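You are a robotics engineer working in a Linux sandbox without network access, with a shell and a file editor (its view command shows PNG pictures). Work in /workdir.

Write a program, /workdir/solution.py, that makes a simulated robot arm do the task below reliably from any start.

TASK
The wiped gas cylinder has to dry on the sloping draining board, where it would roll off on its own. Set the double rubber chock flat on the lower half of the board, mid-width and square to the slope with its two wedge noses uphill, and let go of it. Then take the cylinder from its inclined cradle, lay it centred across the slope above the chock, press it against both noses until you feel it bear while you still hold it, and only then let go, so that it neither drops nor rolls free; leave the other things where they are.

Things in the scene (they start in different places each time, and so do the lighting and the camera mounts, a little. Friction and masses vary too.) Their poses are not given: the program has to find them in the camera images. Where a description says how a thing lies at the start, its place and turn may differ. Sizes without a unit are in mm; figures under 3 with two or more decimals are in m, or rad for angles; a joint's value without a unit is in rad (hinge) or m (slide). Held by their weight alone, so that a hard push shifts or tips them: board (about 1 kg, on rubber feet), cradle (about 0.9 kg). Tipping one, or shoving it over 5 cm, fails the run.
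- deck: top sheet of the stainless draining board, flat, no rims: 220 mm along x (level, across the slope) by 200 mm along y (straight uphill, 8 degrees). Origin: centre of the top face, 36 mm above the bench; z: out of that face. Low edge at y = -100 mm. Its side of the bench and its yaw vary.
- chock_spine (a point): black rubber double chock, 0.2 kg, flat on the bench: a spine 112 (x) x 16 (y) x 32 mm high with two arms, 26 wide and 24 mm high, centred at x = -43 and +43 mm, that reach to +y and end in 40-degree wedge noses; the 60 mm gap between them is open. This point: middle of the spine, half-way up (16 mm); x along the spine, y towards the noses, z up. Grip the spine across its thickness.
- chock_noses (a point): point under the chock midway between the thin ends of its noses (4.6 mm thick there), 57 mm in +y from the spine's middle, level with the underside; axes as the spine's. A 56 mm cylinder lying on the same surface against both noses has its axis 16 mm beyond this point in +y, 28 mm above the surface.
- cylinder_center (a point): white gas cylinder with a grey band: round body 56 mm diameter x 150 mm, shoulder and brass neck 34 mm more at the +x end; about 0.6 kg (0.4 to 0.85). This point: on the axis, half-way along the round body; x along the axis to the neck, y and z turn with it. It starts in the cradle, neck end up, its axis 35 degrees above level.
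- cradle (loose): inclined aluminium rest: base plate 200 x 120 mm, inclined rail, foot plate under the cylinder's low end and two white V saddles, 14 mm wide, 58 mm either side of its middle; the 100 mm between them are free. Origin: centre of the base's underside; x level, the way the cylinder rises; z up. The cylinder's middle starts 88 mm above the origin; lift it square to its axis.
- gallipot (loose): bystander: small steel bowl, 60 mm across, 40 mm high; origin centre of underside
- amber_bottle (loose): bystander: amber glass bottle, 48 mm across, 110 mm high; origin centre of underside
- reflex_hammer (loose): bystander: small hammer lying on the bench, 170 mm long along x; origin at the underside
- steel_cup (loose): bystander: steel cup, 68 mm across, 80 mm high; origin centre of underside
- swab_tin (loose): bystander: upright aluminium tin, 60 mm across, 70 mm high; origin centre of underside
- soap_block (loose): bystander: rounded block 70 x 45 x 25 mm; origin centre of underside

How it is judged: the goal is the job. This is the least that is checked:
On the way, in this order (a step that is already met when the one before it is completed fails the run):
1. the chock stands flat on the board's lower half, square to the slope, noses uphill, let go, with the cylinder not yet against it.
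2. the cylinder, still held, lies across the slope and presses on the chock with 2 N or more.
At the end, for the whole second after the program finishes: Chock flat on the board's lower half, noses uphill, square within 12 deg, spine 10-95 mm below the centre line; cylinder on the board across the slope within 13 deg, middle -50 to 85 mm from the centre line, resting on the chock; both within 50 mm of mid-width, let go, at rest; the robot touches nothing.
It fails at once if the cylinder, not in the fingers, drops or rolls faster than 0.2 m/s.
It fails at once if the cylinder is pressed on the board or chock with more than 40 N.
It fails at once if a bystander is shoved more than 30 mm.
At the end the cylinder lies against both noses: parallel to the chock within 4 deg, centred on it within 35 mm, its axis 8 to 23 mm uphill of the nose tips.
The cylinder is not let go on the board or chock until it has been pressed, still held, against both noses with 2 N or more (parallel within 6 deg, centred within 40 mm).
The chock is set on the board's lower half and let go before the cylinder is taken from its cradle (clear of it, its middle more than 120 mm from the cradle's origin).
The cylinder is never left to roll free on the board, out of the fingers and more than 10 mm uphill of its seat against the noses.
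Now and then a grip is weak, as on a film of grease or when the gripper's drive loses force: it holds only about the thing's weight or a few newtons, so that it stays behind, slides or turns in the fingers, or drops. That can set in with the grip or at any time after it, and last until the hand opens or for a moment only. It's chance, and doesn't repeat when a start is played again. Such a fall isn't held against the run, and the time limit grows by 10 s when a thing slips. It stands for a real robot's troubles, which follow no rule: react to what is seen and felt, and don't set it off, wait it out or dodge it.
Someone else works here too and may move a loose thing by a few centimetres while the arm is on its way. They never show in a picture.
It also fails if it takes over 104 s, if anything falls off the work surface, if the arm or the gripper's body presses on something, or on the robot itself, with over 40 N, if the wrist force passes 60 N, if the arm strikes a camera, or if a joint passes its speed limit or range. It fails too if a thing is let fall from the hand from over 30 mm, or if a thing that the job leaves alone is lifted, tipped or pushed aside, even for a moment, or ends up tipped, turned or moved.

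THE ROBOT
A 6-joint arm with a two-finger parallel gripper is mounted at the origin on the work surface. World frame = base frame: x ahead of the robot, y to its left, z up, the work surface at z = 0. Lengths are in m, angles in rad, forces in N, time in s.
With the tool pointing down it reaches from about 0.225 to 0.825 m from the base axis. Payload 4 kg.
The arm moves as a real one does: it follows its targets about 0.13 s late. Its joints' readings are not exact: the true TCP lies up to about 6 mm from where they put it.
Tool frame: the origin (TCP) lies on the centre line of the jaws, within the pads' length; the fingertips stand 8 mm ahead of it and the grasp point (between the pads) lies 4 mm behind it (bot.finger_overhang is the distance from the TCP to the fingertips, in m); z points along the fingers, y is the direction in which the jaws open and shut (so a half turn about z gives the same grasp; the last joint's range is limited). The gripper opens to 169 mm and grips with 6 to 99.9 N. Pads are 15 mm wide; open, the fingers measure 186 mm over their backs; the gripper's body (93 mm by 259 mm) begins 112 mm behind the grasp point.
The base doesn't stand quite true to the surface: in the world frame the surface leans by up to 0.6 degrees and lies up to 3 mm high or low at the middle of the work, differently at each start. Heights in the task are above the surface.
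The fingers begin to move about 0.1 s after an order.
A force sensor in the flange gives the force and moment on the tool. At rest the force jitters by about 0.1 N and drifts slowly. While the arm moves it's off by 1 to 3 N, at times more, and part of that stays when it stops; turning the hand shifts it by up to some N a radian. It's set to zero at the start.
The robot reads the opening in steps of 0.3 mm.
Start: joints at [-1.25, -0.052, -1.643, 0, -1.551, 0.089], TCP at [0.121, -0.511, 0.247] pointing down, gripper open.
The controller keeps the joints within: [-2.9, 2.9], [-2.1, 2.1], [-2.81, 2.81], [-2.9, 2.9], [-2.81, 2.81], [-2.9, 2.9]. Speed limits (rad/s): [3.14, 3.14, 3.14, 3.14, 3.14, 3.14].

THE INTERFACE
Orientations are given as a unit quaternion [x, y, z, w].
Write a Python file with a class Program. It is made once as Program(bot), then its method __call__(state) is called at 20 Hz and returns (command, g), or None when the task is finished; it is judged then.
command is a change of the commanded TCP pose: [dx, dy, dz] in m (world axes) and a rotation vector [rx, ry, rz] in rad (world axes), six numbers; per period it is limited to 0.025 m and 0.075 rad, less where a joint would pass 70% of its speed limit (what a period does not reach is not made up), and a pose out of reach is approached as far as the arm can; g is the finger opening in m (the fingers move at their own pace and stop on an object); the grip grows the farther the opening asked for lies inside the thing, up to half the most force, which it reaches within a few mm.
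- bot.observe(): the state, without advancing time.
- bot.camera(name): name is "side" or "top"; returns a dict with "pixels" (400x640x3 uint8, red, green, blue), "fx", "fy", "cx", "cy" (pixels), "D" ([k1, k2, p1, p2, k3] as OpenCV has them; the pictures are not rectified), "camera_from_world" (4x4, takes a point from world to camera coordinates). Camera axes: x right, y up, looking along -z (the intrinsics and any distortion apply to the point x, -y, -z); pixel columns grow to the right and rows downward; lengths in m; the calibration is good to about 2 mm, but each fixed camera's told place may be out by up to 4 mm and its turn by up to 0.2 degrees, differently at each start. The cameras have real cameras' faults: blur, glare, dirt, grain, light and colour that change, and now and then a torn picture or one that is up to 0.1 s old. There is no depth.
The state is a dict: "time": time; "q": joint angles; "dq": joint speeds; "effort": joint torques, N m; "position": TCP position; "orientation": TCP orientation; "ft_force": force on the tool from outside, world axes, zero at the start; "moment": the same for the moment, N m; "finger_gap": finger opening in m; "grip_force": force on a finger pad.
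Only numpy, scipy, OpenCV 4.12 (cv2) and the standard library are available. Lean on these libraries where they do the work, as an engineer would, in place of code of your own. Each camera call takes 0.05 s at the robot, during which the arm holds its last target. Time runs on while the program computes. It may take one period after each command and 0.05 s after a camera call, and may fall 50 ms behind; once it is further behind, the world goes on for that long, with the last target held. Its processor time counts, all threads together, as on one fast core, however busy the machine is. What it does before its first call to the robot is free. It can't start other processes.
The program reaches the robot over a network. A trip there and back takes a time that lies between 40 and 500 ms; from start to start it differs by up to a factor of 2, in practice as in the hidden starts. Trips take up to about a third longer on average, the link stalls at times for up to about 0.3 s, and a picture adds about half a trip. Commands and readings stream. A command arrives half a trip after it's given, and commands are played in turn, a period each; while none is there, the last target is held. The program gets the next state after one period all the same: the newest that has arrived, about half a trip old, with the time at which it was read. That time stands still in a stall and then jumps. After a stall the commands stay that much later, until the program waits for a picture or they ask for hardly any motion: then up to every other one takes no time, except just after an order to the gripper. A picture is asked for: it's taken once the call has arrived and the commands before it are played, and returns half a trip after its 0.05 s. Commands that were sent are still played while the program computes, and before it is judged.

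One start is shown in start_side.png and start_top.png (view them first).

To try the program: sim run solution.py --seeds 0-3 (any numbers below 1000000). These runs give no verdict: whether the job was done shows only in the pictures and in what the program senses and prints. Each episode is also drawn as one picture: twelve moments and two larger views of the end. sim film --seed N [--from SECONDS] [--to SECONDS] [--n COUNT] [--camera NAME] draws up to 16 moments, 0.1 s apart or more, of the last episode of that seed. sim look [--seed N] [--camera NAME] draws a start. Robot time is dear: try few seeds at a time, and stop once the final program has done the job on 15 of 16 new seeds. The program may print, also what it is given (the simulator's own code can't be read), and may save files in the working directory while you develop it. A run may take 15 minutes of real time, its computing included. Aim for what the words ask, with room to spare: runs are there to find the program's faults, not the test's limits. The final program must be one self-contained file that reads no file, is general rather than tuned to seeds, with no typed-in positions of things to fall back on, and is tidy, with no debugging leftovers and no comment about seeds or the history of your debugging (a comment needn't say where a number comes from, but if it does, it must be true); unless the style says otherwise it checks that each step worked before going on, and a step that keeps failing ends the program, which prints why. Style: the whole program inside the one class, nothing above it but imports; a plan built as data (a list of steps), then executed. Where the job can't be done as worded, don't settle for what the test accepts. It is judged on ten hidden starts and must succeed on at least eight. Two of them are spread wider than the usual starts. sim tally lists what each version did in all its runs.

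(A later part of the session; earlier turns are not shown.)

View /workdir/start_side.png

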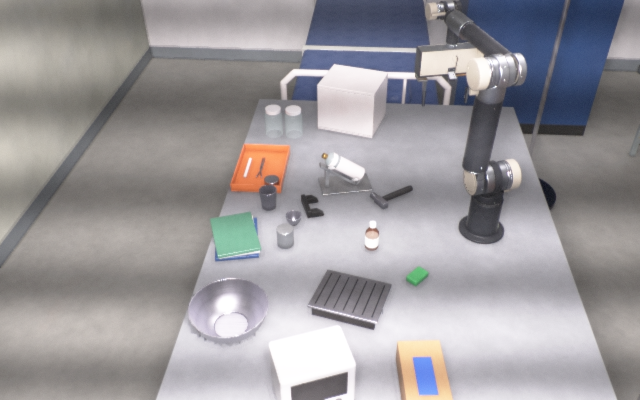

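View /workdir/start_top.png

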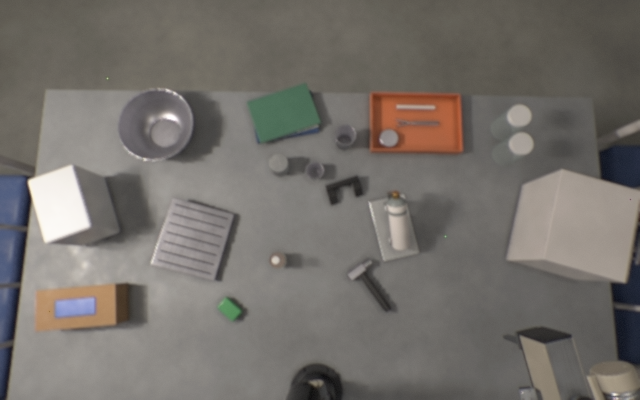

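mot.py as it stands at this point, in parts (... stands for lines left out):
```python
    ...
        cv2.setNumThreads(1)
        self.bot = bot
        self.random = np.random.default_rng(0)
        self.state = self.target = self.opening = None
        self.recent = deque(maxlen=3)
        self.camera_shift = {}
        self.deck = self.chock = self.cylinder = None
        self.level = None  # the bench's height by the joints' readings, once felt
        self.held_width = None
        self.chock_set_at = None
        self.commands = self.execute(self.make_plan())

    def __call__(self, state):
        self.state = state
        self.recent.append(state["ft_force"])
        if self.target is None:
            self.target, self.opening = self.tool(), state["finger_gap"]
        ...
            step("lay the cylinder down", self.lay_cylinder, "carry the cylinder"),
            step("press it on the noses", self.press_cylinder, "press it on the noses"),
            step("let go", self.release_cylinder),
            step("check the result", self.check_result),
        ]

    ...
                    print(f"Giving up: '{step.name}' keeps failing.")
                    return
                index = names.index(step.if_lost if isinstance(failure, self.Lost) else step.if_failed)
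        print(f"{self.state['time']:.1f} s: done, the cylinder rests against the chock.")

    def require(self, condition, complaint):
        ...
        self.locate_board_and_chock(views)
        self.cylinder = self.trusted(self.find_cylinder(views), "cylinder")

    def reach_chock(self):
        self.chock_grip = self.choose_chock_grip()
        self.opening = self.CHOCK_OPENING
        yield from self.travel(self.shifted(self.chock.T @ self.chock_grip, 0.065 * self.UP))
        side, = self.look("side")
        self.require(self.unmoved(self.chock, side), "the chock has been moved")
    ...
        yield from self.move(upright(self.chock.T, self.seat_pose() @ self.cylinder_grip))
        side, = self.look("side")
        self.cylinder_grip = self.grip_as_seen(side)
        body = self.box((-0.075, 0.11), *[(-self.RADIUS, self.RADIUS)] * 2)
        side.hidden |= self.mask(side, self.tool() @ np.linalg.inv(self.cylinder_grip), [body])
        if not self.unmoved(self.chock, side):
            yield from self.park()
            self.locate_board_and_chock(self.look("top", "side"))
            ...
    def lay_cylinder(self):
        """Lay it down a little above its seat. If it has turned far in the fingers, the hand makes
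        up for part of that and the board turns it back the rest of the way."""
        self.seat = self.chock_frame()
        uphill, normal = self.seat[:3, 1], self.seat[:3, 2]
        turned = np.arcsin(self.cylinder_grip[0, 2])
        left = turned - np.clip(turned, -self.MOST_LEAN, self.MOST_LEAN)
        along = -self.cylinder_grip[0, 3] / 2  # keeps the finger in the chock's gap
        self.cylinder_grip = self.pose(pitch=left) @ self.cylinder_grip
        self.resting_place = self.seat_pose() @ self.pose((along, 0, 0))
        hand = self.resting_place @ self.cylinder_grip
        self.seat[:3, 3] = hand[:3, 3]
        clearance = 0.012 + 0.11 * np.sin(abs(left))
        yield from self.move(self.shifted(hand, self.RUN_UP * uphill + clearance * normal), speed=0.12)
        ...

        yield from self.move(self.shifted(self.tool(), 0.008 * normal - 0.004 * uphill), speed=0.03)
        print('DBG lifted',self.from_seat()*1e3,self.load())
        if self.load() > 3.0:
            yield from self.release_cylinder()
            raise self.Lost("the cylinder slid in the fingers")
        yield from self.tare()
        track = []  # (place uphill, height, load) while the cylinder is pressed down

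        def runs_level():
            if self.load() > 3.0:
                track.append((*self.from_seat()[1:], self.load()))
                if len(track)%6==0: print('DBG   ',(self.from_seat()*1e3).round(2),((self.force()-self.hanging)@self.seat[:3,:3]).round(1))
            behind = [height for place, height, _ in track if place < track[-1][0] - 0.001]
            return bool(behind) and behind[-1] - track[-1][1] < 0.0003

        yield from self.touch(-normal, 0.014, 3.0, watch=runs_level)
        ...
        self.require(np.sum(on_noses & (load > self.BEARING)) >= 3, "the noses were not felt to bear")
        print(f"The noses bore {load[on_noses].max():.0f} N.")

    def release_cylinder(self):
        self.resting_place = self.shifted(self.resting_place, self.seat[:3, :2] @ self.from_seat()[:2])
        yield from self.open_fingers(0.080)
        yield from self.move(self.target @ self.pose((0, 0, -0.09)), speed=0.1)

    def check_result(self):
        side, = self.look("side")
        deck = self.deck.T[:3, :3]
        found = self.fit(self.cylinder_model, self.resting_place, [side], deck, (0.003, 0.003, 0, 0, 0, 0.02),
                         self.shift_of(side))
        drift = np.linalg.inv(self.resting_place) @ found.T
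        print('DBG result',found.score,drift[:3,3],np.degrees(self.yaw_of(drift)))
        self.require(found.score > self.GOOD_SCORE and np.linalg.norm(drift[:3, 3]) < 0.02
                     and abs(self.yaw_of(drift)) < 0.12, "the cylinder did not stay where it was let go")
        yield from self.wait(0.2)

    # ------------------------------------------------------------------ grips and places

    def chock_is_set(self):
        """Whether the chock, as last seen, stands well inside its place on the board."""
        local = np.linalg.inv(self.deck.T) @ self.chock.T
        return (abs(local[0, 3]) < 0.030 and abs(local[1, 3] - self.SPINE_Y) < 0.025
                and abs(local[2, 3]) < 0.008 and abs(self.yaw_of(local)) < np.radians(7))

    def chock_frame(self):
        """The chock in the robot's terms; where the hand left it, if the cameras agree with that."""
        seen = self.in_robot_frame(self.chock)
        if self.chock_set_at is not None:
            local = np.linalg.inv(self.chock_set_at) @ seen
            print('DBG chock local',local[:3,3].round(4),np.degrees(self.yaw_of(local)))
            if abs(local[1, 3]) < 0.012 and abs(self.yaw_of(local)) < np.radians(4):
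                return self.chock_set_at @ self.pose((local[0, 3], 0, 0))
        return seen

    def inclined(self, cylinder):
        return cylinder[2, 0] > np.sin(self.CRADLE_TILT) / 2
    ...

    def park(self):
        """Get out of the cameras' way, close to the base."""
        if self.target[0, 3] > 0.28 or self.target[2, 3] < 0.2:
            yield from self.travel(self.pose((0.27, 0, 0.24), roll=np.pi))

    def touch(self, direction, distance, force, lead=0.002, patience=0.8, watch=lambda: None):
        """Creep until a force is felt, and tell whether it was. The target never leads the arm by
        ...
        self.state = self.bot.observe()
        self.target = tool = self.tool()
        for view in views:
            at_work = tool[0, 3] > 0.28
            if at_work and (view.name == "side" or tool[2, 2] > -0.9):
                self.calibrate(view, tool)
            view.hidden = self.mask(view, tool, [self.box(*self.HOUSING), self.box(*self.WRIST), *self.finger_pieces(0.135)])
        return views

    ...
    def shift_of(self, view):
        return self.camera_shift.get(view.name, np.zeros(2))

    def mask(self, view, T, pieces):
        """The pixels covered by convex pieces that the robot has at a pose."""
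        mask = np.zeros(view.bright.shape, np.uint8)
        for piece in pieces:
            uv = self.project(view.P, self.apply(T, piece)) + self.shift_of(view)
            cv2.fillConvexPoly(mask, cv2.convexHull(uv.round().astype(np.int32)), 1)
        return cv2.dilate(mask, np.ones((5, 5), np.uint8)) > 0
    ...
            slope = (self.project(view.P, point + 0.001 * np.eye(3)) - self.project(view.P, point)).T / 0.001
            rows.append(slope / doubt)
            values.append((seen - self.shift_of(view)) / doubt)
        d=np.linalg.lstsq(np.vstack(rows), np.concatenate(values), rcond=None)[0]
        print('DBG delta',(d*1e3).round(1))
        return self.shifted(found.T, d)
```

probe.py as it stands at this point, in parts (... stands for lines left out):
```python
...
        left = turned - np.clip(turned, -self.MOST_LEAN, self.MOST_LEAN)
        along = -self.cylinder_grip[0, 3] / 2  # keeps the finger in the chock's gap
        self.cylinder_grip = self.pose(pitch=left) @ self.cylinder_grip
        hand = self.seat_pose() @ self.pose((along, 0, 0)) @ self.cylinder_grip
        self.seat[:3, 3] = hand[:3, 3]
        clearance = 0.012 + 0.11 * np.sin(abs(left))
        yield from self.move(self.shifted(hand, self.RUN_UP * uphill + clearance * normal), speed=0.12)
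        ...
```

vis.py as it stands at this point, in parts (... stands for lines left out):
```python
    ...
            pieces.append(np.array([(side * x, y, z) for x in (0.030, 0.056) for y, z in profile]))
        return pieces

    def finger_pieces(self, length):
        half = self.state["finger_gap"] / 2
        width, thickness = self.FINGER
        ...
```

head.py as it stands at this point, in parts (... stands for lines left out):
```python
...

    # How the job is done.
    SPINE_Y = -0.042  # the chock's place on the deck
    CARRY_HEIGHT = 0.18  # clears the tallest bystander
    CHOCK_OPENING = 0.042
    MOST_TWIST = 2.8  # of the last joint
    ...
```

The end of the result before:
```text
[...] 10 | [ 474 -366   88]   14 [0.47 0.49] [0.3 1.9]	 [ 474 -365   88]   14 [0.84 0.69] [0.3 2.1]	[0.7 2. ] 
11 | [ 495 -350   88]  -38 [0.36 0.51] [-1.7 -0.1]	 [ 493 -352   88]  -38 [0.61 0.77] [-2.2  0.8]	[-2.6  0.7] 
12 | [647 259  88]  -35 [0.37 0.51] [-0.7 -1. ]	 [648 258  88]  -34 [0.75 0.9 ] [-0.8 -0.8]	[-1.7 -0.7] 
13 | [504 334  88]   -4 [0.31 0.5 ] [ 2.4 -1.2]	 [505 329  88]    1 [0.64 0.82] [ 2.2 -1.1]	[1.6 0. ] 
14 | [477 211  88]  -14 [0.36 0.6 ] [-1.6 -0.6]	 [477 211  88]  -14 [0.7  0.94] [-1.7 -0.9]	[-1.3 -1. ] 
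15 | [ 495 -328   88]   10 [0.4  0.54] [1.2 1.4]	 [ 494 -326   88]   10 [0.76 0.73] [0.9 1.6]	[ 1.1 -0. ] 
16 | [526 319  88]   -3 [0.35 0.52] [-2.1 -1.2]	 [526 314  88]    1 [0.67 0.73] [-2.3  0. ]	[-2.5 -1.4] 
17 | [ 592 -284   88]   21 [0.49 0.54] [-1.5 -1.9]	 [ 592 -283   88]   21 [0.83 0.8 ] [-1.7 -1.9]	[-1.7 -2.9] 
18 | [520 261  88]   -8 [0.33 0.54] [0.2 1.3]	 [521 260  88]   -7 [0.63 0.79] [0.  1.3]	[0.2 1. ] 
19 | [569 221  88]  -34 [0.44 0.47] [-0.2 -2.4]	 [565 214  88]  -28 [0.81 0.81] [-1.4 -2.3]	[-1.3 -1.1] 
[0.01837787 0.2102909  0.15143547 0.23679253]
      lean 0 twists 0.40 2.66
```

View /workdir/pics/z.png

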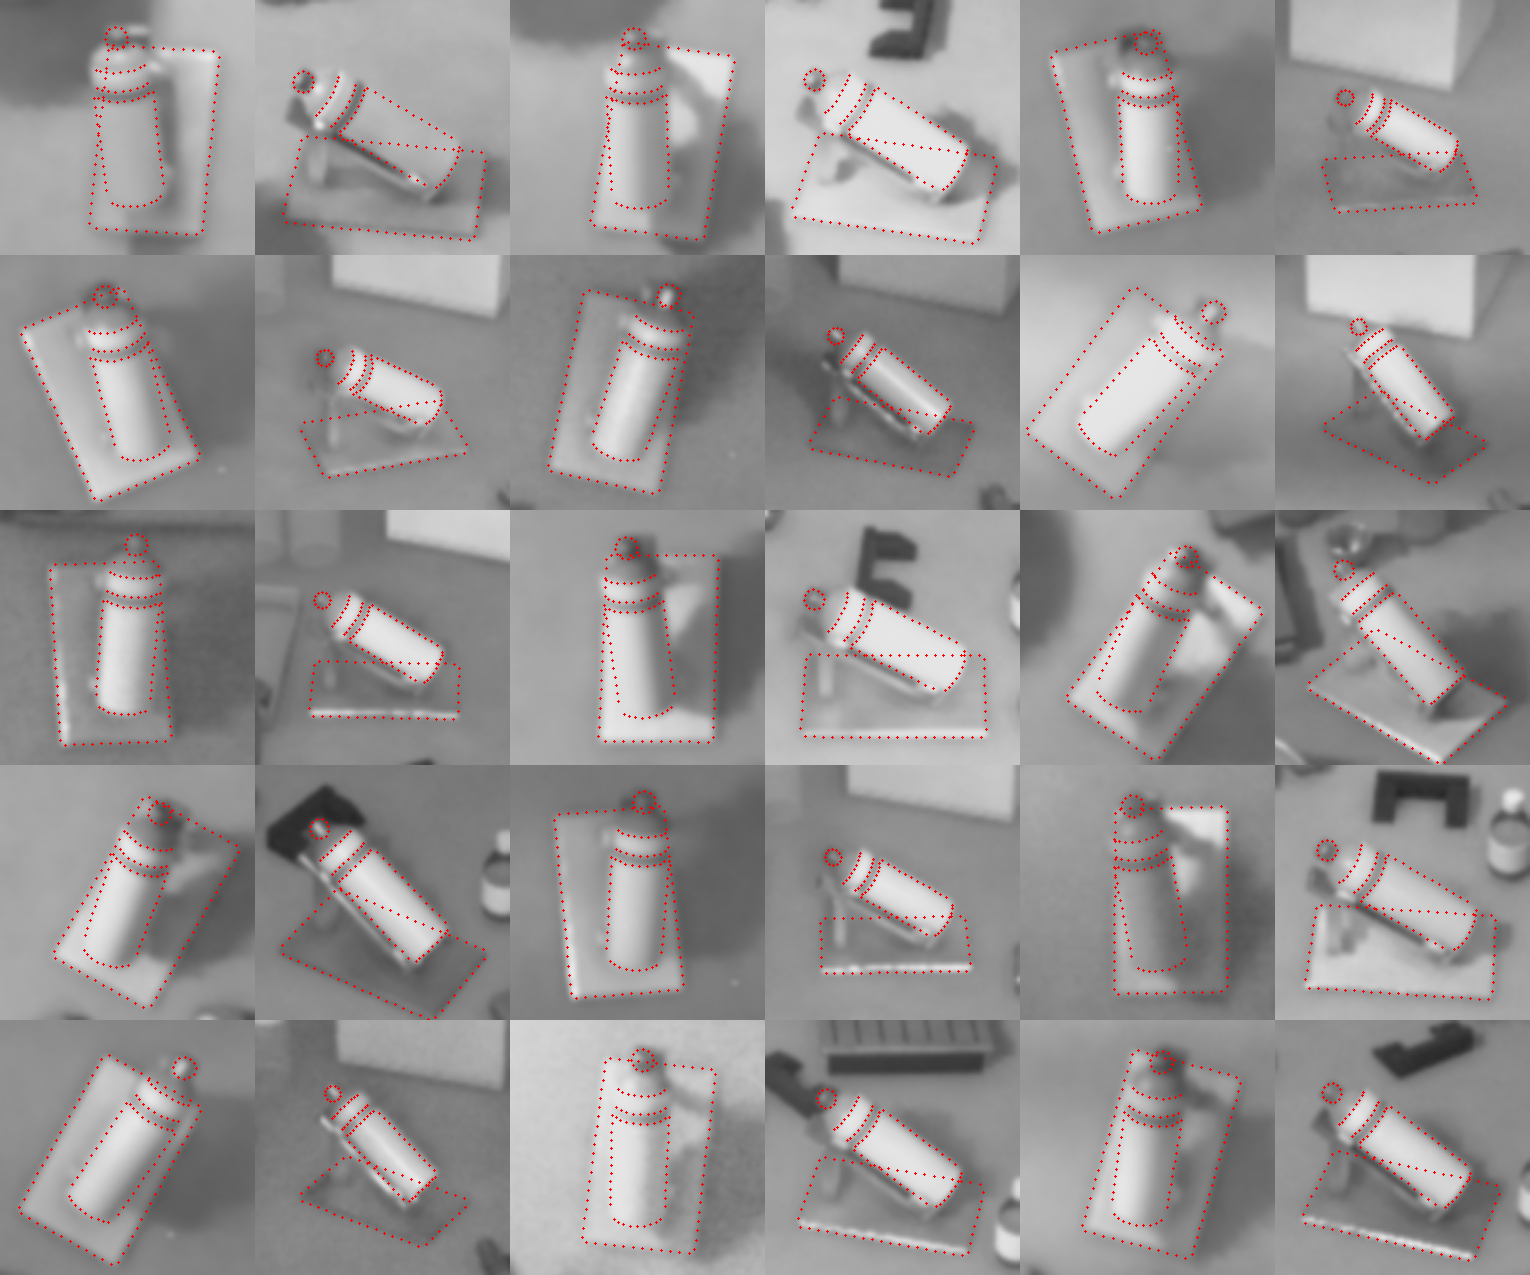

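```bash
cd /workdir; python3 - <<'E'
import re
s=open('mot.py').read()
def rep(a,b,new):
    global s
    i=s.index(a); j=s.index(b,i); s=s[:i]+new+s[j:]
s=''.join(l for l in s.splitlines(True) if 'DBG' not in l)
rep("    def release_cylinder(","    def chock_frame",'''    def release_cylinder(self):
        yield from self.open_fingers(0.080)
        yield from self.move(self.target @ self.pose((0, 0, -0.09)), speed=0.1)

    def check_result(self):
        yield from self.park()
        views = self.look("top", "side")
        deck = self.deck.T
        seats = [(self.chock.T @ self.pose((x, self.SEAT_Y - 0.005, self.RADIUS), yaw), deck)
                 for x in (-0.012, 0, 0.012) for yaw in (0, np.pi)]
        self.cylinder = self.trusted(self.best_fit(self.cylinder_model, seats, views), "cylinder")
        for view, shift in zip(views, (0, self.cylinder.shift)):
            view.hidden |= self.mask(view, self.cylinder.T, [self.cylinder_hull()], shift)
        places = [(self.chock.T @ self.pose((0, y, 0)), deck) for y in (0, -0.006, -0.012)]
        self.chock = self.trusted(self.best_fit(self.chock_model, places, views), "chock")
        chock, cylinder = np.linalg.inv(deck) @ self.chock.T, np.linalg.inv(self.chock.T) @ self.cylinder.T
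        aside, gap, skew = cylinder[0, 3], cylinder[1, 3] - self.SEAT_Y, np.arcsin(cylinder[1, 0])
        print(f"Chock on the board: x {1000 * chock[0, 3]:.0f} mm, y {1000 * chock[1, 3]:.0f} mm, "
              f"{np.degrees(self.yaw_of(chock)):.1f} deg. Cylinder from its seat: x {1000 * aside:.0f} mm, "
              f"y {1000 * gap:.0f} mm, {np.degrees(skew):.1f} deg.")
        self.require(self.chock_is_set() and abs(aside) < 0.035 and abs(gap) < 0.012 and abs(skew) < np.radians(7),
                     "the cylinder does not lie against both noses")

    # ------------------------------------------------------------------ grips and places

    def chock_is_set(self):
        """Whether the chock, as last seen, stands in its place. While the cylinder is still in
        the cradle, the chock is easily set again, and less is let pass."""
        local = np.linalg.inv(self.deck.T) @ self.chock.T
        aside, lowest, skew = (0.025, -0.065, 6) if self.inclined(self.cylinder.T) else (0.045, -0.090, 11)
        return (abs(local[0, 3]) < aside and lowest < local[1, 3] < -0.018
                and abs(local[2, 3]) < 0.008 and abs(self.yaw_of(local)) < np.radians(skew))

''')
s=s.replace('''        self.resting_place = self.seat_pose() @ self.pose((along, 0, 0))
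        hand = self.resting_place @ self.cylinder_grip
''','''        hand = self.seat_pose() @ self.pose((along, 0, 0)) @ self.cylinder_grip
''')
s=s.replace('''        body = self.box((-0.075, 0.11), *[(-self.RADIUS, self.RADIUS)] * 2)
        side.hidden |= self.mask(side, self.tool() @ np.linalg.inv(self.cylinder_grip), [body])
''','''        held = self.tool() @ np.linalg.inv(self.cylinder_grip)
        side.hidden |= self.mask(side, held, [self.cylinder_hull()], self.shift_of(side))
''')
s=s.replace('''    def mask(self, view, T, pieces):
        """The pixels covered by convex pieces that the robot has at a pose."""''','''    def mask(self, view, T, pieces, shift):
        """The pixels that convex pieces cover at a pose."""''').replace("self.apply(T, piece)) + self.shift_of(view)","self.apply(T, piece)) + shift")
s=s.replace('''            view.hidden = self.mask(view, tool, [self.box(*self.HOUSING), self.box(*self.WRIST), *self.finger_pieces(0.135)])''','''            hand = [self.box(*self.HOUSING), self.box(*self.WRIST), *self.finger_pieces(0.145)]
            view.hidden = self.mask(view, tool, hand, self.shift_of(view))''')
s=s.replace('''            at_work = tool[0, 3] > 0.28
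            if at_work and (view.name == "side" or tool[2, 2] > -0.9):''','''            leaning = tool[2, 2] > -0.9  # an upright hand is hidden from above by the wrist
            if not self.parked() and (view.name == "side" or leaning):''')
s=s.replace('''        if self.target[0, 3] > 0.28 or self.target[2, 3] < 0.2:
            yield from self.travel(self.pose((0.27, 0, 0.24), roll=np.pi))
''','''        if not self.parked():
            yield from self.travel(self.pose(self.PARK, roll=np.pi))

    def parked(self):
        return self.target[0, 3] < self.PARK[0] + 0.01 and self.target[2, 3] > self.PARK[2] - 0.02
''')
s=s.replace('''        d=np.linalg.lstsq(np.vstack(rows), np.concatenate(values), rcond=None)[0]
        return self.shifted(found.T, d)''','''        return self.shifted(found.T, np.linalg.lstsq(np.vstack(rows), np.concatenate(values), rcond=None)[0])''')
s=s.replace('''            step("check the result", self.check_result),''','''            step("check the result", self.check_result, skip=lambda: self.state["time"] > self.TIME_LIMIT - 7),''')
s=s.replace(''' s: done, the cylinder rests against the chock.")''',''' s: done.")''')
s=s.replace('''        if self.load() > 3.0:
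            yield from self.release_cylinder()
            raise self.Lost("the cylinder slid in the fingers")
''','''        if self.load() > 3.0:
            self.slides += 1
            self.require(self.slides > 1, "the cylinder slid in the fingers")
            yield from self.release_cylinder()
            raise self.Lost("the cylinder keeps sliding in the fingers and needs a new grip")
''').replace("        self.seat = self.chock_frame()\n","        self.seat, self.slides = self.chock_frame(), 0\n")
s=s.replace('''    def reach_chock(self):
''','''    def reach_chock(self):
        on_board = np.all(abs((np.linalg.inv(self.deck.T) @ self.cylinder.T)[:3, 3]) < (*self.DECK_HALF, 0.04))
        self.require(not on_board, "the chock is out of place, but the cylinder would roll without it")
''')
rep("        self.state = self.target = self.opening = None","        self.commands =",'''        self.state = self.target = self.opening = None
        self.recent = deque(maxlen=3)  # force readings
        self.camera_shift = {}  # pixels between where the hand is seen and where the joints put it
        self.deck = self.chock = self.cylinder = None  # as last found in the pictures
        self.level = None  # the bench's height by the joints' readings, once felt
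        self.held_width = None
        self.chock_grip = self.cylinder_grip = None  # the hand's pose in the thing's frame
        self.chock_set_at = None
        self.seat = None  # the hand's place with the cylinder seated, with the chock's axes
        self.hanging = None  # the force reading with the cylinder held clear
        self.slides = 0
''')
open('mot2.py','w').write(s)
v=open('vis.py').read()
v=v.replace('''    def finger_pieces''','''    def cylinder_hull(self):
        return np.array([(x, self.RADIUS * np.cos(angle), self.RADIUS * np.sin(angle))
                         for x in (-0.075, self.NECK_X) for angle in np.radians(np.arange(0, 360, 30))])

    def finger_pieces''')
h=open('head.py').read().replace("    UP =","    TIME_LIMIT = 104.0\n    UP =").replace("    CARRY_HEIGHT","    PARK = (0.27, 0.0, 0.24)  # here the hand hides nothing from the cameras\n    CARRY_HEIGHT")
open('solution.py','w').write(h+s+v)
E
cat solution.py | sed -n 1,560p; awk 'length>120' solution.py
```

```text
from collections import Counter, deque
from types import SimpleNamespace

import cv2
import numpy as np
from scipy.spatial.transform import Rotation


class Program:
    """Chock a gas cylinder on a sloping draining board.

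    The things are found by fitting simple models to both cameras, and the cameras are tied to the
    robot by finding the hand in the same pictures. Contacts are made by feel.

    Poses are 4x4 matrices in the world frame. The chock's frame has its origin under the middle of
    the spine. The steps of the plan are generators that yield one command per period.
    """

    PERIOD = 0.05
    TIME_LIMIT = 104.0
    UP = np.array([0.0, 0.0, 1.0])
    TRIES = 4  # failures of one step that end the program

    # The things (m, rad).
    SLOPE = np.radians(8)
    DECK_HEIGHT = 0.036
    DECK_HALF = np.array([0.110, 0.100])
    GROOVES_X = 0.030 * np.arange(-3, 4)
    GROOVE_HALF = 0.086
    SPINE_WIDTH = 0.016
    SEAT_Y = 0.073  # from the chock's spine to the axis of the seated cylinder
    WEDGE = np.radians(40)
    RADIUS = 0.028
    BAND_X = 0.050
    NECK_X = 0.100
    CRADLE_TILT = np.radians(35)
    CRADLE_HEIGHT = 0.088
    PLATE = ((-0.100, 0.100), (-0.060, 0.060), (0.0, 0.006))  # the cradle's base

    # The hand, as x, y and z ranges in the tool frame.
    HOUSING = ((-0.029, 0.029), (-0.1295, 0.1295), (-0.2375, -0.136))  # the box that the cameras see
    BODY = ((-0.063, 0.032), (-0.130, 0.130), (-0.238, -0.116))  # with all that sticks out of it
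    FINGER = (0.015, 0.0085)  # width and thickness
    OVERHANG = 0.008  # of the fingertips beyond the TCP
    WRIST = ((-0.04, 0.04), (-0.04, 0.04), (-0.42, -0.22))

    # How the job is done.
    SPINE_Y = -0.042  # the chock's place on the deck
    PARK = (0.27, 0.0, 0.24)  # here the hand hides nothing from the cameras
    CARRY_HEIGHT = 0.18  # clears the tallest bystander
    CHOCK_OPENING = 0.042
    MOST_TWIST = 2.8  # of the last joint
    RUN_UP = 0.010  # the cylinder is laid down this far uphill of its seat
    MOST_LEAN = np.radians(20)  # of the hand, to make up for a cylinder that has turned
    PRESS = 10.0  # N with which the cylinder is kept down
    BEARING = 5.0  # N that the noses must be felt to take
    FIRM_GRIP = 35.0  # N; a full grip reads about 50

    # Where the top camera is searched (x and y ranges), and the size of a map cell.
    BENCH = ((0.15, 0.87), (-0.60, 0.60))
    CELL = 0.003
    GOOD_SCORE = 0.16

    class Failure(Exception):
        """A step did not work."""

    class Lost(Failure):
        """The thing is no longer in the fingers."""

    def __init__(self, bot):
        cv2.setNumThreads(1)
        self.bot = bot
        self.random = np.random.default_rng(0)
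        self.state = self.target = self.opening = None
        self.recent = deque(maxlen=3)  # force readings
        self.camera_shift = {}  # pixels between where the hand is seen and where the joints put it
        self.deck = self.chock = self.cylinder = None  # as last found in the pictures
        self.level = None  # the bench's height by the joints' readings, once felt
        self.held_width = None
        self.chock_grip = self.cylinder_grip = None  # the hand's pose in the thing's frame
        self.chock_set_at = None
        self.seat = None  # the hand's place with the cylinder seated, with the chock's axes
        self.hanging = None  # the force reading with the cylinder held clear
        self.slides = 0
        self.commands = self.execute(self.make_plan())

    def __call__(self, state):
        self.state = state
        self.recent.append(state["ft_force"])
        if self.target is None:
            self.target, self.opening = self.tool(), state["finger_gap"]
        return next(self.commands, None)

    # ------------------------------------------------------------------ the plan

    def make_plan(self):
        """Each step names where to go on if it fails, and where if it loses what it holds."""
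        def step(name, action, if_failed="survey", if_lost="survey", skip=lambda: False):
            return SimpleNamespace(name=name, action=action, if_failed=if_failed, if_lost=if_lost, skip=skip)

        return [
            step("survey", self.survey),
            step("reach for the chock", self.reach_chock, skip=self.chock_is_set),
            step("pick up the chock", self.pick_chock, "reach for the chock", "reach for the chock", self.chock_is_set),
            step("carry the chock", self.carry_chock, "carry the chock", skip=self.chock_is_set),
            step("set the chock down", self.set_chock, "carry the chock", skip=self.chock_is_set),
            step("reach for the cylinder", self.reach_cylinder),
            step("pick up the cylinder", self.pick_cylinder, "reach for the cylinder", "reach for the cylinder"),
            step("carry the cylinder", self.carry_cylinder, "carry the cylinder"),
            step("lay the cylinder down", self.lay_cylinder, "carry the cylinder"),
            step("press it on the noses", self.press_cylinder, "press it on the noses"),
            step("let go", self.release_cylinder),
            step("check the result", self.check_result, skip=lambda: self.state["time"] > self.TIME_LIMIT - 7),
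        ]

    def execute(self, plan):
        names = [step.name for step in plan]
        failures = Counter()
        index = 0
        while index < len(plan):
            step = plan[index]
            index += 1
            if step.skip():
                continue
            try:
                yield from step.action()
            except self.Failure as failure:
                failures[step.name] += 1
                print(f"{self.state['time']:.1f} s: '{step.name}' failed: {failure}")
                if failures[step.name] == self.TRIES:
                    print(f"Giving up: '{step.name}' keeps failing.")
                    return
                index = names.index(step.if_lost if isinstance(failure, self.Lost) else step.if_failed)
        print(f"{self.state['time']:.1f} s: done.")

    def require(self, condition, complaint):
        if not condition:
            raise self.Failure(complaint)

    # ------------------------------------------------------------------ steps

    def survey(self):
        yield from self.park()
        views = self.look("top", "side")
        self.locate_board_and_chock(views)
        self.cylinder = self.trusted(self.find_cylinder(views), "cylinder")

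    def reach_chock(self):
        on_board = np.all(abs((np.linalg.inv(self.deck.T) @ self.cylinder.T)[:3, 3]) < (*self.DECK_HALF, 0.04))
        self.require(not on_board, "the chock is out of place, but the cylinder would roll without it")
        self.chock_grip = self.choose_chock_grip()
        self.opening = self.CHOCK_OPENING
        yield from self.travel(self.shifted(self.chock.T @ self.chock_grip, 0.065 * self.UP))
        side, = self.look("side")
        self.require(self.unmoved(self.chock, side), "the chock has been moved")

    def pick_chock(self):
        """Straddle the spine and feel for the surface, whose height the pictures give only roughly."""
        chock = self.in_robot_frame(self.chock)
        up = chock[:3, 2]
        grasp = chock @ self.chock_grip
        tips = self.chock_grip[2, 3] - self.OVERHANG
        start = 0.022 if self.finger_clearance(self.chock_grip) > 0.012 else 0.060
        yield from self.move(self.shifted(grasp, (start - tips) * up), speed=0.08)
        felt = yield from self.touch(-up, start + 0.014, 3.0, lead=0.003)
        surface = tips + (self.state["position"] - grasp[:3, 3]) @ up
        if not felt or surface > 0.016:
            yield from self.move(self.shifted(grasp, 0.065 * up), speed=0.1)
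            raise self.Failure("the fingers did not find the surface beside the spine")
        self.level = surface + chock[2, 3] - self.chock.T[2, 3]
        yield from self.move(self.shifted(grasp, surface * up), speed=0.05, settle=False)
        self.chock_grip[1, 3] = 0  # closing centres the spine
        way_out = self.way_out_for_chock()
        yield from self.grip_and_lift(self.SPINE_WIDTH, up, way_out + (0.005 if way_out.any() else 0.04) * up)

    def carry_chock(self):
        yield from self.travel(self.above(self.deck.T @ self.pose((0, self.SPINE_Y, 0)) @ self.chock_grip))
        side, = self.look("side")
        if not self.unmoved(self.deck, side):
            yield from self.park()
            self.deck = self.trusted(self.find_deck(self.look("top", "side")), "board")
            raise self.Failure("the board has been moved")

    def set_chock(self):
        place = self.in_robot_frame(self.deck) @ self.pose((0, self.SPINE_Y, 0))
        normal = place[:3, 2]
        goal = place @ self.chock_grip
        excess = self.twist(goal) - np.clip(self.twist(goal), -self.MOST_TWIST, self.MOST_TWIST)
        goal = place @ self.pose(yaw=-excess) @ self.chock_grip
        yield from self.move(self.shifted(goal, 0.018 * normal), speed=0.15)
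        self.require((yield from self.touch(-normal, 0.036, 3.0, lead=0.0025)), "the board was not felt")
        self.chock_set_at = self.tool() @ np.linalg.inv(self.chock_grip)
        yield from self.open_fingers(0.044)
        yield from self.move(self.shifted(self.target, 0.04 * normal), speed=0.12, settle=False)

    def reach_cylinder(self):
        """Hover over the cylinder; from there the board is in view too."""
        self.cylinder_grip = self.choose_cylinder_grip()
        self.opening = 0.100 if self.inclined(self.cylinder.T) else 0.084
        yield from self.travel(self.cylinder.T @ self.cylinder_grip @ self.pose((0, 0, -0.075)))
        views = self.look("top", "side")
        if not self.chock_is_set():
            self.locate_board_and_chock(views)
            self.require(self.chock_is_set(), "the chock does not stand where it should")
        self.require(self.unmoved(self.cylinder, views[1]), "the cylinder has been moved")

    def pick_cylinder(self):
        """Lift square to the axis, but a little towards the neck so as not to drag on the foot plate."""
        cylinder = self.in_robot_frame(self.cylinder)
        up = cylinder[:3, 2]
        feel = 0.004 if self.inclined(self.cylinder.T) else 0.030  # the last of the way down is guarded
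        grasp = cylinder @ self.cylinder_grip
        yield from self.move(self.shifted(grasp, 0.048 * up), speed=0.08, settle=False)
        yield from self.move(self.shifted(grasp, feel * up), speed=0.05)
        if (yield from self.touch(-up, feel, 5.0, lead=0.0035, patience=0.0)):
            yield from self.move(self.shifted(grasp, 0.075 * up), speed=0.1)
            raise self.Failure("the fingers met something on the way down")
        yield from self.grip_and_lift(2 * self.RADIUS, up, 0.05 * up + 0.008 * self.inclined(self.cylinder.T) * cylinder[:3, 0])

    def carry_cylinder(self):
        """Bring the cylinder over the chock, and see how both lie now."""
        def upright(place, hand):
            return self.pose((*place[:2, 3], self.CARRY_HEIGHT), self.yaw_of(hand), roll=np.pi)

        yield from self.move(upright(self.target, self.target), speed=0.12, settle=False)
        yield from self.move(upright(self.chock.T, self.seat_pose() @ self.cylinder_grip))
        side, = self.look("side")
        self.cylinder_grip = self.grip_as_seen(side)
        held = self.tool() @ np.linalg.inv(self.cylinder_grip)
        side.hidden |= self.mask(side, held, [self.cylinder_hull()], self.shift_of(side))
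        if not self.unmoved(self.chock, side):
            yield from self.park()
            self.locate_board_and_chock(self.look("top", "side"))
            raise self.Failure("the chock has been moved")

    def lay_cylinder(self):
        """Lay it down a little above its seat. If it has turned far in the fingers, the hand makes
        up for part of that and the board turns it back the rest of the way."""
        self.seat, self.slides = self.chock_frame(), 0
        uphill, normal = self.seat[:3, 1], self.seat[:3, 2]
        turned = np.arcsin(self.cylinder_grip[0, 2])
        left = turned - np.clip(turned, -self.MOST_LEAN, self.MOST_LEAN)
        along = -self.cylinder_grip[0, 3] / 2  # keeps the finger in the chock's gap
        self.cylinder_grip = self.pose(pitch=left) @ self.cylinder_grip
        hand = self.seat_pose() @ self.pose((along, 0, 0)) @ self.cylinder_grip
        self.seat[:3, 3] = hand[:3, 3]
        clearance = 0.012 + 0.11 * np.sin(abs(left))
        yield from self.move(self.shifted(hand, self.RUN_UP * uphill + clearance * normal), speed=0.12)
        yield from self.tare()
        if left:
            yield from self.touch(-normal, clearance - 0.006, 15.0, lead=0.003, patience=0.0)
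        felt = self.load() > 5.0 or (yield from self.touch(-normal, 0.028, 5.0))
        self.require(felt, "the board was not felt")

    def press_cylinder(self):
        """Pushed along the board, the light chock just slides, which squares it to the cylinder.
        To make it bear, the cylinder is then pressed on the noses from above and led down them."""
        uphill, normal = self.seat[:3, 1], self.seat[:3, 2]
        aim = min(self.from_seat()[1], 0) - 0.001
        yield from self.slide(-0.008 * uphill, 0.0015, lambda: self.from_seat()[1] < aim, 6.0)
        snug = self.from_seat()[1]

        yield from self.move(self.shifted(self.tool(), 0.008 * normal - 0.004 * uphill), speed=0.03)
        if self.load() > 3.0:
            self.slides += 1
            self.require(self.slides > 1, "the cylinder slid in the fingers")
            yield from self.release_cylinder()
            raise self.Lost("the cylinder keeps sliding in the fingers and needs a new grip")
        yield from self.tare()
        track = []  # (place uphill, height, load) while the cylinder is pressed down

        def runs_level():
            if self.load() > 3.0:
                track.append((*self.from_seat()[1:], self.load()))
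            behind = [height for place, height, _ in track if place < track[-1][0] - 0.001]
            return bool(behind) and behind[-1] - track[-1][1] < 0.0003

        yield from self.touch(-normal, 0.014, 3.0, watch=runs_level)
        landed = yield from self.slide(0.004 * uphill, 0.0023, runs_level, 4.0)
        self.require(landed, "the cylinder does not come down on the board")
        place, height, load = np.transpose(track)
        on_noses = height > height[-1] + 0.0007
        foot = min(snug, place[0] + (height[0] - height[-1]) / np.tan(self.WEDGE))
        yield from self.slide(-0.005 * uphill, 0.0012, lambda: self.from_seat()[1] < foot + 0.0005
                              and (self.force() - self.hanging) @ uphill > 0, 2.5)
        self.require(np.sum(on_noses & (load > self.BEARING)) >= 3, "the noses were not felt to bear")
        print(f"The noses bore {load[on_noses].max():.0f} N.")

    def release_cylinder(self):
        yield from self.open_fingers(0.080)
        yield from self.move(self.target @ self.pose((0, 0, -0.09)), speed=0.1)
< truncated lines 292-300 >
...er.shift)):
            view.hidden |= self.mask(view, self.cylinder.T, [self.cylinder_hull()], shift)
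        places = [(self.chock.T @ self.pose((0, y, 0)), deck) for y in (0, -0.006, -0.012)]
        self.chock = self.trusted(self.best_fit(self.chock_model, places, views), "chock")
        chock, cylinder = np.linalg.inv(deck) @ self.chock.T, np.linalg.inv(self.chock.T) @ self.cylinder.T
        aside, gap, skew = cylinder[0, 3], cylinder[1, 3] - self.SEAT_Y, np.arcsin(cylinder[1, 0])
        print(f"Chock on the board: x {1000 * chock[0, 3]:.0f} mm, y {1000 * chock[1, 3]:.0f} mm, "
              f"{np.degrees(self.yaw_of(chock)):.1f} deg. Cylinder from its seat: x {1000 * aside:.0f} mm, "
              f"y {1000 * gap:.0f} mm, {np.degrees(skew):.1f} deg.")
        self.require(self.chock_is_set() and abs(aside) < 0.035 and abs(gap) < 0.012 and abs(skew) < np.radians(7),
                     "the cylinder does not lie against both noses")

    # ------------------------------------------------------------------ grips and places

    def chock_is_set(self):
        """Whether the chock, as last seen, stands in its place. While the cylinder is still in
        the cradle, the chock is easily set again, and less is let pass."""
        local = np.linalg.inv(self.deck.T) @ self.chock.T
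        aside, lowest, skew = (0.025, -0.065, 6) if self.inclined(self.cylinder.T) else (0.045, -0.090, 11)
        return (abs(local[0, 3]) < aside and lowest < local[1, 3] < -0.018
                and abs(local[2, 3]) < 0.008 and abs(self.yaw_of(local)) < np.radians(skew))

    def chock_frame(self):
        """The chock in the robot's terms; where the hand left it, if the cameras agree with that."""
        seen = self.in_robot_frame(self.chock)
        if self.chock_set_at is not None:
            local = np.linalg.inv(self.chock_set_at) @ seen
            if abs(local[1, 3]) < 0.012 and abs(self.yaw_of(local)) < np.radians(4):
                return self.chock_set_at @ self.pose((local[0, 3], 0, 0))
        return seen

    def inclined(self, cylinder):
        return cylinder[2, 0] > np.sin(self.CRADLE_TILT) / 2

    def seat_pose(self):
        """The seated cylinder's pose, with its neck the way that twists the wrist least."""
        seat = self.chock_frame() @ self.pose((0, self.SEAT_Y, self.RADIUS))
        return min((seat, seat @ self.pose(yaw=np.pi)), key=lambda T: abs(self.twist(T @ self.cylinder_grip)))

    def from_seat(self):
        """Where the hand is (across, uphill, up) from its place with the cylinder seated."""
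        return (self.state["position"] - self.seat[:3, 3]) @ self.seat[:3, :3]

    def load(self):
        """The force with which the held cylinder presses towards the board."""
        return (self.force() - self.hanging) @ self.seat[:3, 2]

    def choose_cylinder_grip(self):
        grips = [self.pose((0.003, 0, -0.005), yaw, roll=np.pi) for yaw in (0, np.pi)]
        return min(grips, key=lambda grip: abs(self.twist(self.cylinder.T @ grip)))

    def deck_clearance(self, points):
        """How far points beside the board stay from its outline; unbounded if the chock is on it."""
        if self.chock.T[2, 3] > 0.01:
            return np.inf
        beyond = abs(self.apply(np.linalg.inv(self.deck.T), points * (1, 1, 0) + self.DECK_HEIGHT * self.UP)[:, :2]) - self.DECK_HALF
        return (np.linalg.norm(beyond.clip(0), axis=1) + beyond.max(axis=1).clip(None, 0)).min()

    def finger_clearance(self, grip):
        reach = self.CHOCK_OPENING / 2 + self.FINGER[1]
        tips = self.box(np.linspace(-0.5, 0.5, 5) * self.FINGER[0], (-reach, reach), (self.OVERHANG, -0.03))
        return self.deck_clearance(self.apply(self.chock.T @ grip, tips))

    def way_out_for_chock(self):
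        """The shortest level shift that takes the chock out from under the board's edge."""
        outline = self.apply(self.chock.T, np.vstack(self.chock_pieces()))
        ways = [distance * np.array([np.cos(angle), np.sin(angle), 0])
                for distance in np.arange(0, 0.05, 0.004) for angle in np.radians(np.arange(0, 360, 20))]
        return next((way for way in ways if self.deck_clearance(outline + way) > 0.006), ways[0])

    def choose_chock_grip(self):
        """A grip on the spine that suits the last joint and stays clear of cylinder and board."""
        place = self.deck.T @ self.pose((0, self.SPINE_Y, 0))
        stations = np.linspace(-0.075, 0.110, 20)
        axis = self.apply(self.cylinder.T, np.outer(stations, (1, 0, 0)))
        radii = np.where(stations < 0.085, self.RADIUS, 0.012)
        low, high = np.transpose(self.BODY)

        def cost(grip):
            points = self.apply(np.linalg.inv(self.chock.T @ grip), axis)
            body_clearance = (np.linalg.norm(points - np.clip(points, low, high), axis=1) - radii).min()
            at_pick, at_place = abs(self.twist(self.chock.T @ grip)), abs(self.twist(place @ grip))
            return (1000 * (at_pick > self.MOST_TWIST) + 100 * (at_place > self.MOST_TWIST) + 0.2 * max(at_pick, at_place)
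                    + 1000 * max(0.015 - body_clearance, 0) + 1000 * max(0.010 - self.finger_clearance(grip), 0)
                    + 200 * abs(grip[0, 3]) + 400 * abs(grip[1, 3]) + 15 * abs(grip[2, 0]))

        return min((self.pose((along, across, 0.020), yaw, lean, np.pi)
                    for along in (0, -0.012, 0.012) for across in (0, -0.006, 0.006)
                    for yaw in (0, np.pi) for lean in np.radians([0, -10, 10, -20, 20])), key=cost)

    def grip_as_seen(self, side):
        """The hand's pose on the held cylinder, corrected if that has slid or turned in the fingers."""
        tool = self.tool()
        expected = tool @ np.linalg.inv(self.cylinder_grip)

        def merit(found):
            change = np.linalg.inv(expected) @ found.T
            return found.scores[0] - 0.1 * abs(change[2, 0]) - 50 * np.sum(change[:3, 3] ** 2)

        found = max((self.fit(self.cylinder_model, expected @ self.pose(pitch=pitch), [side], tool[:3, :3],
                              (0.005, 0, 0.004, 0, 0.07, 0), self.shift_of(side), samples=100)
                     for pitch in np.radians(np.arange(-80, 81, 10))), key=merit)
        change = np.linalg.inv(expected) @ found.T
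        self.require(found.score > self.GOOD_SCORE, "the cylinder is not seen in the hand")
        if abs(change[2, 0]) < np.radians(3):
            found.T[:3, :3] = expected[:3, :3]
        if np.linalg.norm(change[:3, 3]) < 0.008:
            found.T[:3, 3] = expected[:3, 3]
        return np.linalg.inv(found.T) @ tool

    # ------------------------------------------------------------------ motion

    def tool(self):
        T = self.pose(self.state["position"])
        T[:3, :3] = Rotation.from_quat(self.state["orientation"]).as_matrix()
        return T

    def force(self):
        return np.median(self.recent, axis=0)

    def twist(self, T):
        """The hand's yaw against the arm's direction, which is about the last joint's angle."""
        return self.wrap(self.yaw_of(T) - np.arctan2(T[1, 3], T[0, 3]))

    def shifted(self, T, offset):
        return self.pose(offset) @ T

    def above(self, T):
        return self.shifted(T, max(self.CARRY_HEIGHT - T[2, 3], 0) * self.UP)

    def command(self, T):
        """The command that takes the target to T; it watches the grip on the way."""
        if self.held_width and self.state["finger_gap"] < self.held_width - 0.006:
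            self.held_width = None
            raise self.Lost("the thing slipped out of the fingers")
        turn = Rotation.from_matrix(T[:3, :3] @ self.target[:3, :3].T).as_rotvec()
        change = np.r_[T[:3, 3] - self.target[:3, 3], turn]
        self.target = T
        return change, self.opening

    def wait(self, seconds, until=lambda: False):
        for _ in range(round(seconds / self.PERIOD)):
            if until():
                return True
            yield self.command(self.target)
        return until()

    def at_rest(self):
        return abs(self.state["dq"]).max() < 0.012

    def path(self, goal, speed, turn_rate):
        """Poses along a smooth straight move that turns the way the last joint allows."""
        ends = (self.target, goal)
        yaws = [np.arctan2(T[1, 3], T[0, 3]) + self.twist(T) for T in ends]
        tilts = [Rotation.from_euler("z", -yaw) * Rotation.from_matrix(T[:3, :3]) for yaw, T in zip(yaws, ends)]
        lean = (tilts[1] * tilts[0].inv()).as_rotvec()
        start, way = self.target[:3, 3], goal[:3, 3] - self.target[:3, 3]
        duration = 0.25 + max(np.linalg.norm(way) / speed, np.hypot(yaws[1] - yaws[0], np.linalg.norm(lean)) / turn_rate)
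        for s in (1 - np.cos(np.linspace(0, np.pi, int(duration / self.PERIOD) + 1)[1:])) / 2:
            T = self.pose(start + s * way, yaws[0] + s * (yaws[1] - yaws[0]))
            T[:3, :3] = T[:3, :3] @ (Rotation.from_rotvec(s * lean) * tilts[0]).as_matrix()
            yield T

    def move(self, goal, speed=0.28, turn_rate=0.85, settle=True):
        """A move through free space; with settle, wait for the arm and make up what it missed."""
        def arrived():
            error = np.linalg.inv(goal) @ self.tool()
            return (self.at_rest() and np.linalg.norm(error[:3, 3]) < 0.003
                    and Rotation.from_matrix(error[:3, :3]).magnitude() < 0.015)

        def blocked():
            return descends and self.force()[2] - free[2] > 18.0

        start, free = self.target, self.force()
        descends = goal[2, 3] < start[2, 3] - 0.005
        for _ in range(2):
            for T in self.path(goal, speed, turn_rate):
                if blocked():
                    break
                yield self.command(T)
            done = not settle or (yield from self.wait(1.5, lambda: arrived() or blocked()))
            if blocked():
                yield from self.move(self.shifted(self.tool(), 0.04 * self.UP), speed=0.15)
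                raise self.Failure("the hand met something on its way down")
            if done:
                return
            self.target = self.tool()
        raise self.Failure("the arm cannot get to its goal")

    def travel(self, goal):
        """Go to a pose by way of the carrying height, unless it is close by."""
        if np.linalg.norm(goal[:2, 3] - self.target[:2, 3]) > 0.06 or abs(self.twist(goal) - self.twist(self.target)) > 0.5:
            if self.target[2, 3] < self.CARRY_HEIGHT - 0.01:
                yield from self.move(self.above(self.target), speed=0.2, settle=False)
            if goal[2, 3] < self.CARRY_HEIGHT - 0.001:
                yield from self.move(self.above(goal), settle=False)
        yield from self.move(goal, speed=0.28 if goal[2, 3] > self.CARRY_HEIGHT - 0.001 else 0.15)

    def park(self):
        """Get out of the cameras' way, close to the base."""
        if not self.parked():
            yield from self.travel(self.pose(self.PARK, roll=np.pi))

    def parked(self):
        return self.target[0, 3] < self.PARK[0] + 0.01 and self.target[2, 3] > self.PARK[2] - 0.02

    def touch(self, direction, distance, force, lead=0.002, patience=0.8, watch=lambda: None):
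        """Creep until a force is felt, and tell whether it was. The target never leads the arm by
        more than `lead`, which bounds the push however late the readings are."""
        def felt():
            watch()
            return (free - self.force()) @ direction > force

        origin, free = self.state["position"], self.force()
        sent, idle = 0.0, 0.0
        while idle <= (patience if sent > distance - 1e-6 else 1.0):
            if felt() and not (yield from self.wait(0.2, lambda: not felt())):
                return True
            gone = (self.state["position"] - origin) @ direction
            step = np.clip(min(distance, gone + lead) - sent, 0, lead / 6)
            idle = 0.0 if step > 2e-5 else idle + self.PERIOD
            sent += step
            yield self.command(self.shifted(self.target, step * direction))
        return False

    def tare(self):
        """With the arm at rest in free space, take the target and the force's zero afresh."""
        yield from self.wait(0.25)
        self.target, self.hanging = self.tool(), self.force()

    def slide(self, velocity, depth, until, seconds):
        """Move the held cylinder along the slope, kept down by a target that lies `depth` too low."""
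        normal, direction = self.seat[:3, 2], velocity / np.linalg.norm(velocity)
        for _ in range(round(seconds / self.PERIOD)):
            if reached := until():
                break
            depth = np.clip(depth + 1e-5 * (self.PRESS - self.load()), 0, 0.003)
            sink = (self.target[:3, 3] - self.state["position"]) @ normal + depth
            yield self.command(self.shifted(self.target, velocity * self.PERIOD - sink * normal))
        lead = (self.target[:3, 3] - self.state["position"]) @ direction
        yield self.command(self.shifted(self.target, -max(lead - 0.4 * np.linalg.norm(velocity), 0) * direction))
        yield from self.wait(0.45)
        return reached

    def open_fingers(self, opening):
        self.held_width = None
        for self.opening in np.arange(self.state["finger_gap"] - 0.003, opening, 0.002):
            yield self.command(self.target)
        self.opening = opening
        opened = yield from self.wait(1.5, lambda: self.state["finger_gap"] > opening - 0.002)
        self.require(opened, "the fingers do not open")

    def grip_and_lift(self, width, up, lift):
        """Close and lift; if the grip turns out weak, put the thing back and open again."""
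        def firm():
            return self.state["grip_force"] > self.FIRM_GRIP and abs(self.state["finger_gap"] - width) < 0.004

        for self.opening in np.arange(self.opening, width - 0.008, -0.003):
            yield self.command(self.target)
        self.opening = 0.0
        grasp = self.target
        yield from self.grip_and_lift(2 * self.RADIUS, up, 0.05 * up + 0.008 * self.inclined(self.cylinder.T) * cylinder[:3, 0])
        beyond = abs(self.apply(np.linalg.inv(self.deck.T), points * (1, 1, 0) + self.DECK_HEIGHT * self.UP)[:, :2]) - self.DECK_HALF
            return (1000 * (at_pick > self.MOST_TWIST) + 100 * (at_place > self.MOST_TWIST) + 0.2 * max(at_pick, at_place)
        duration = 0.25 + max(np.linalg.norm(way) / speed, np.hypot(yaws[1] - yaws[0], np.linalg.norm(lean)) / turn_rate)
        if np.linalg.norm(goal[:2, 3] - self.target[:2, 3]) > 0.06 or abs(self.twist(goal) - self.twist(self.target)) > 0.5:
            doubt = (0.0025 if view.name in self.camera_shift else 0.005) * view.focal / np.linalg.norm(point - view.eye)
        return [self.box((-width / 2, width / 2), (side * half, side * (half + thickness)), (self.OVERHANG - length, self.OVERHANG))
            found = self.best_fit(self.cradled_model, [(self.pose(found.T[:3, 3], self.yaw_of(found.T) + turn, -self.CRADLE_TILT),
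```

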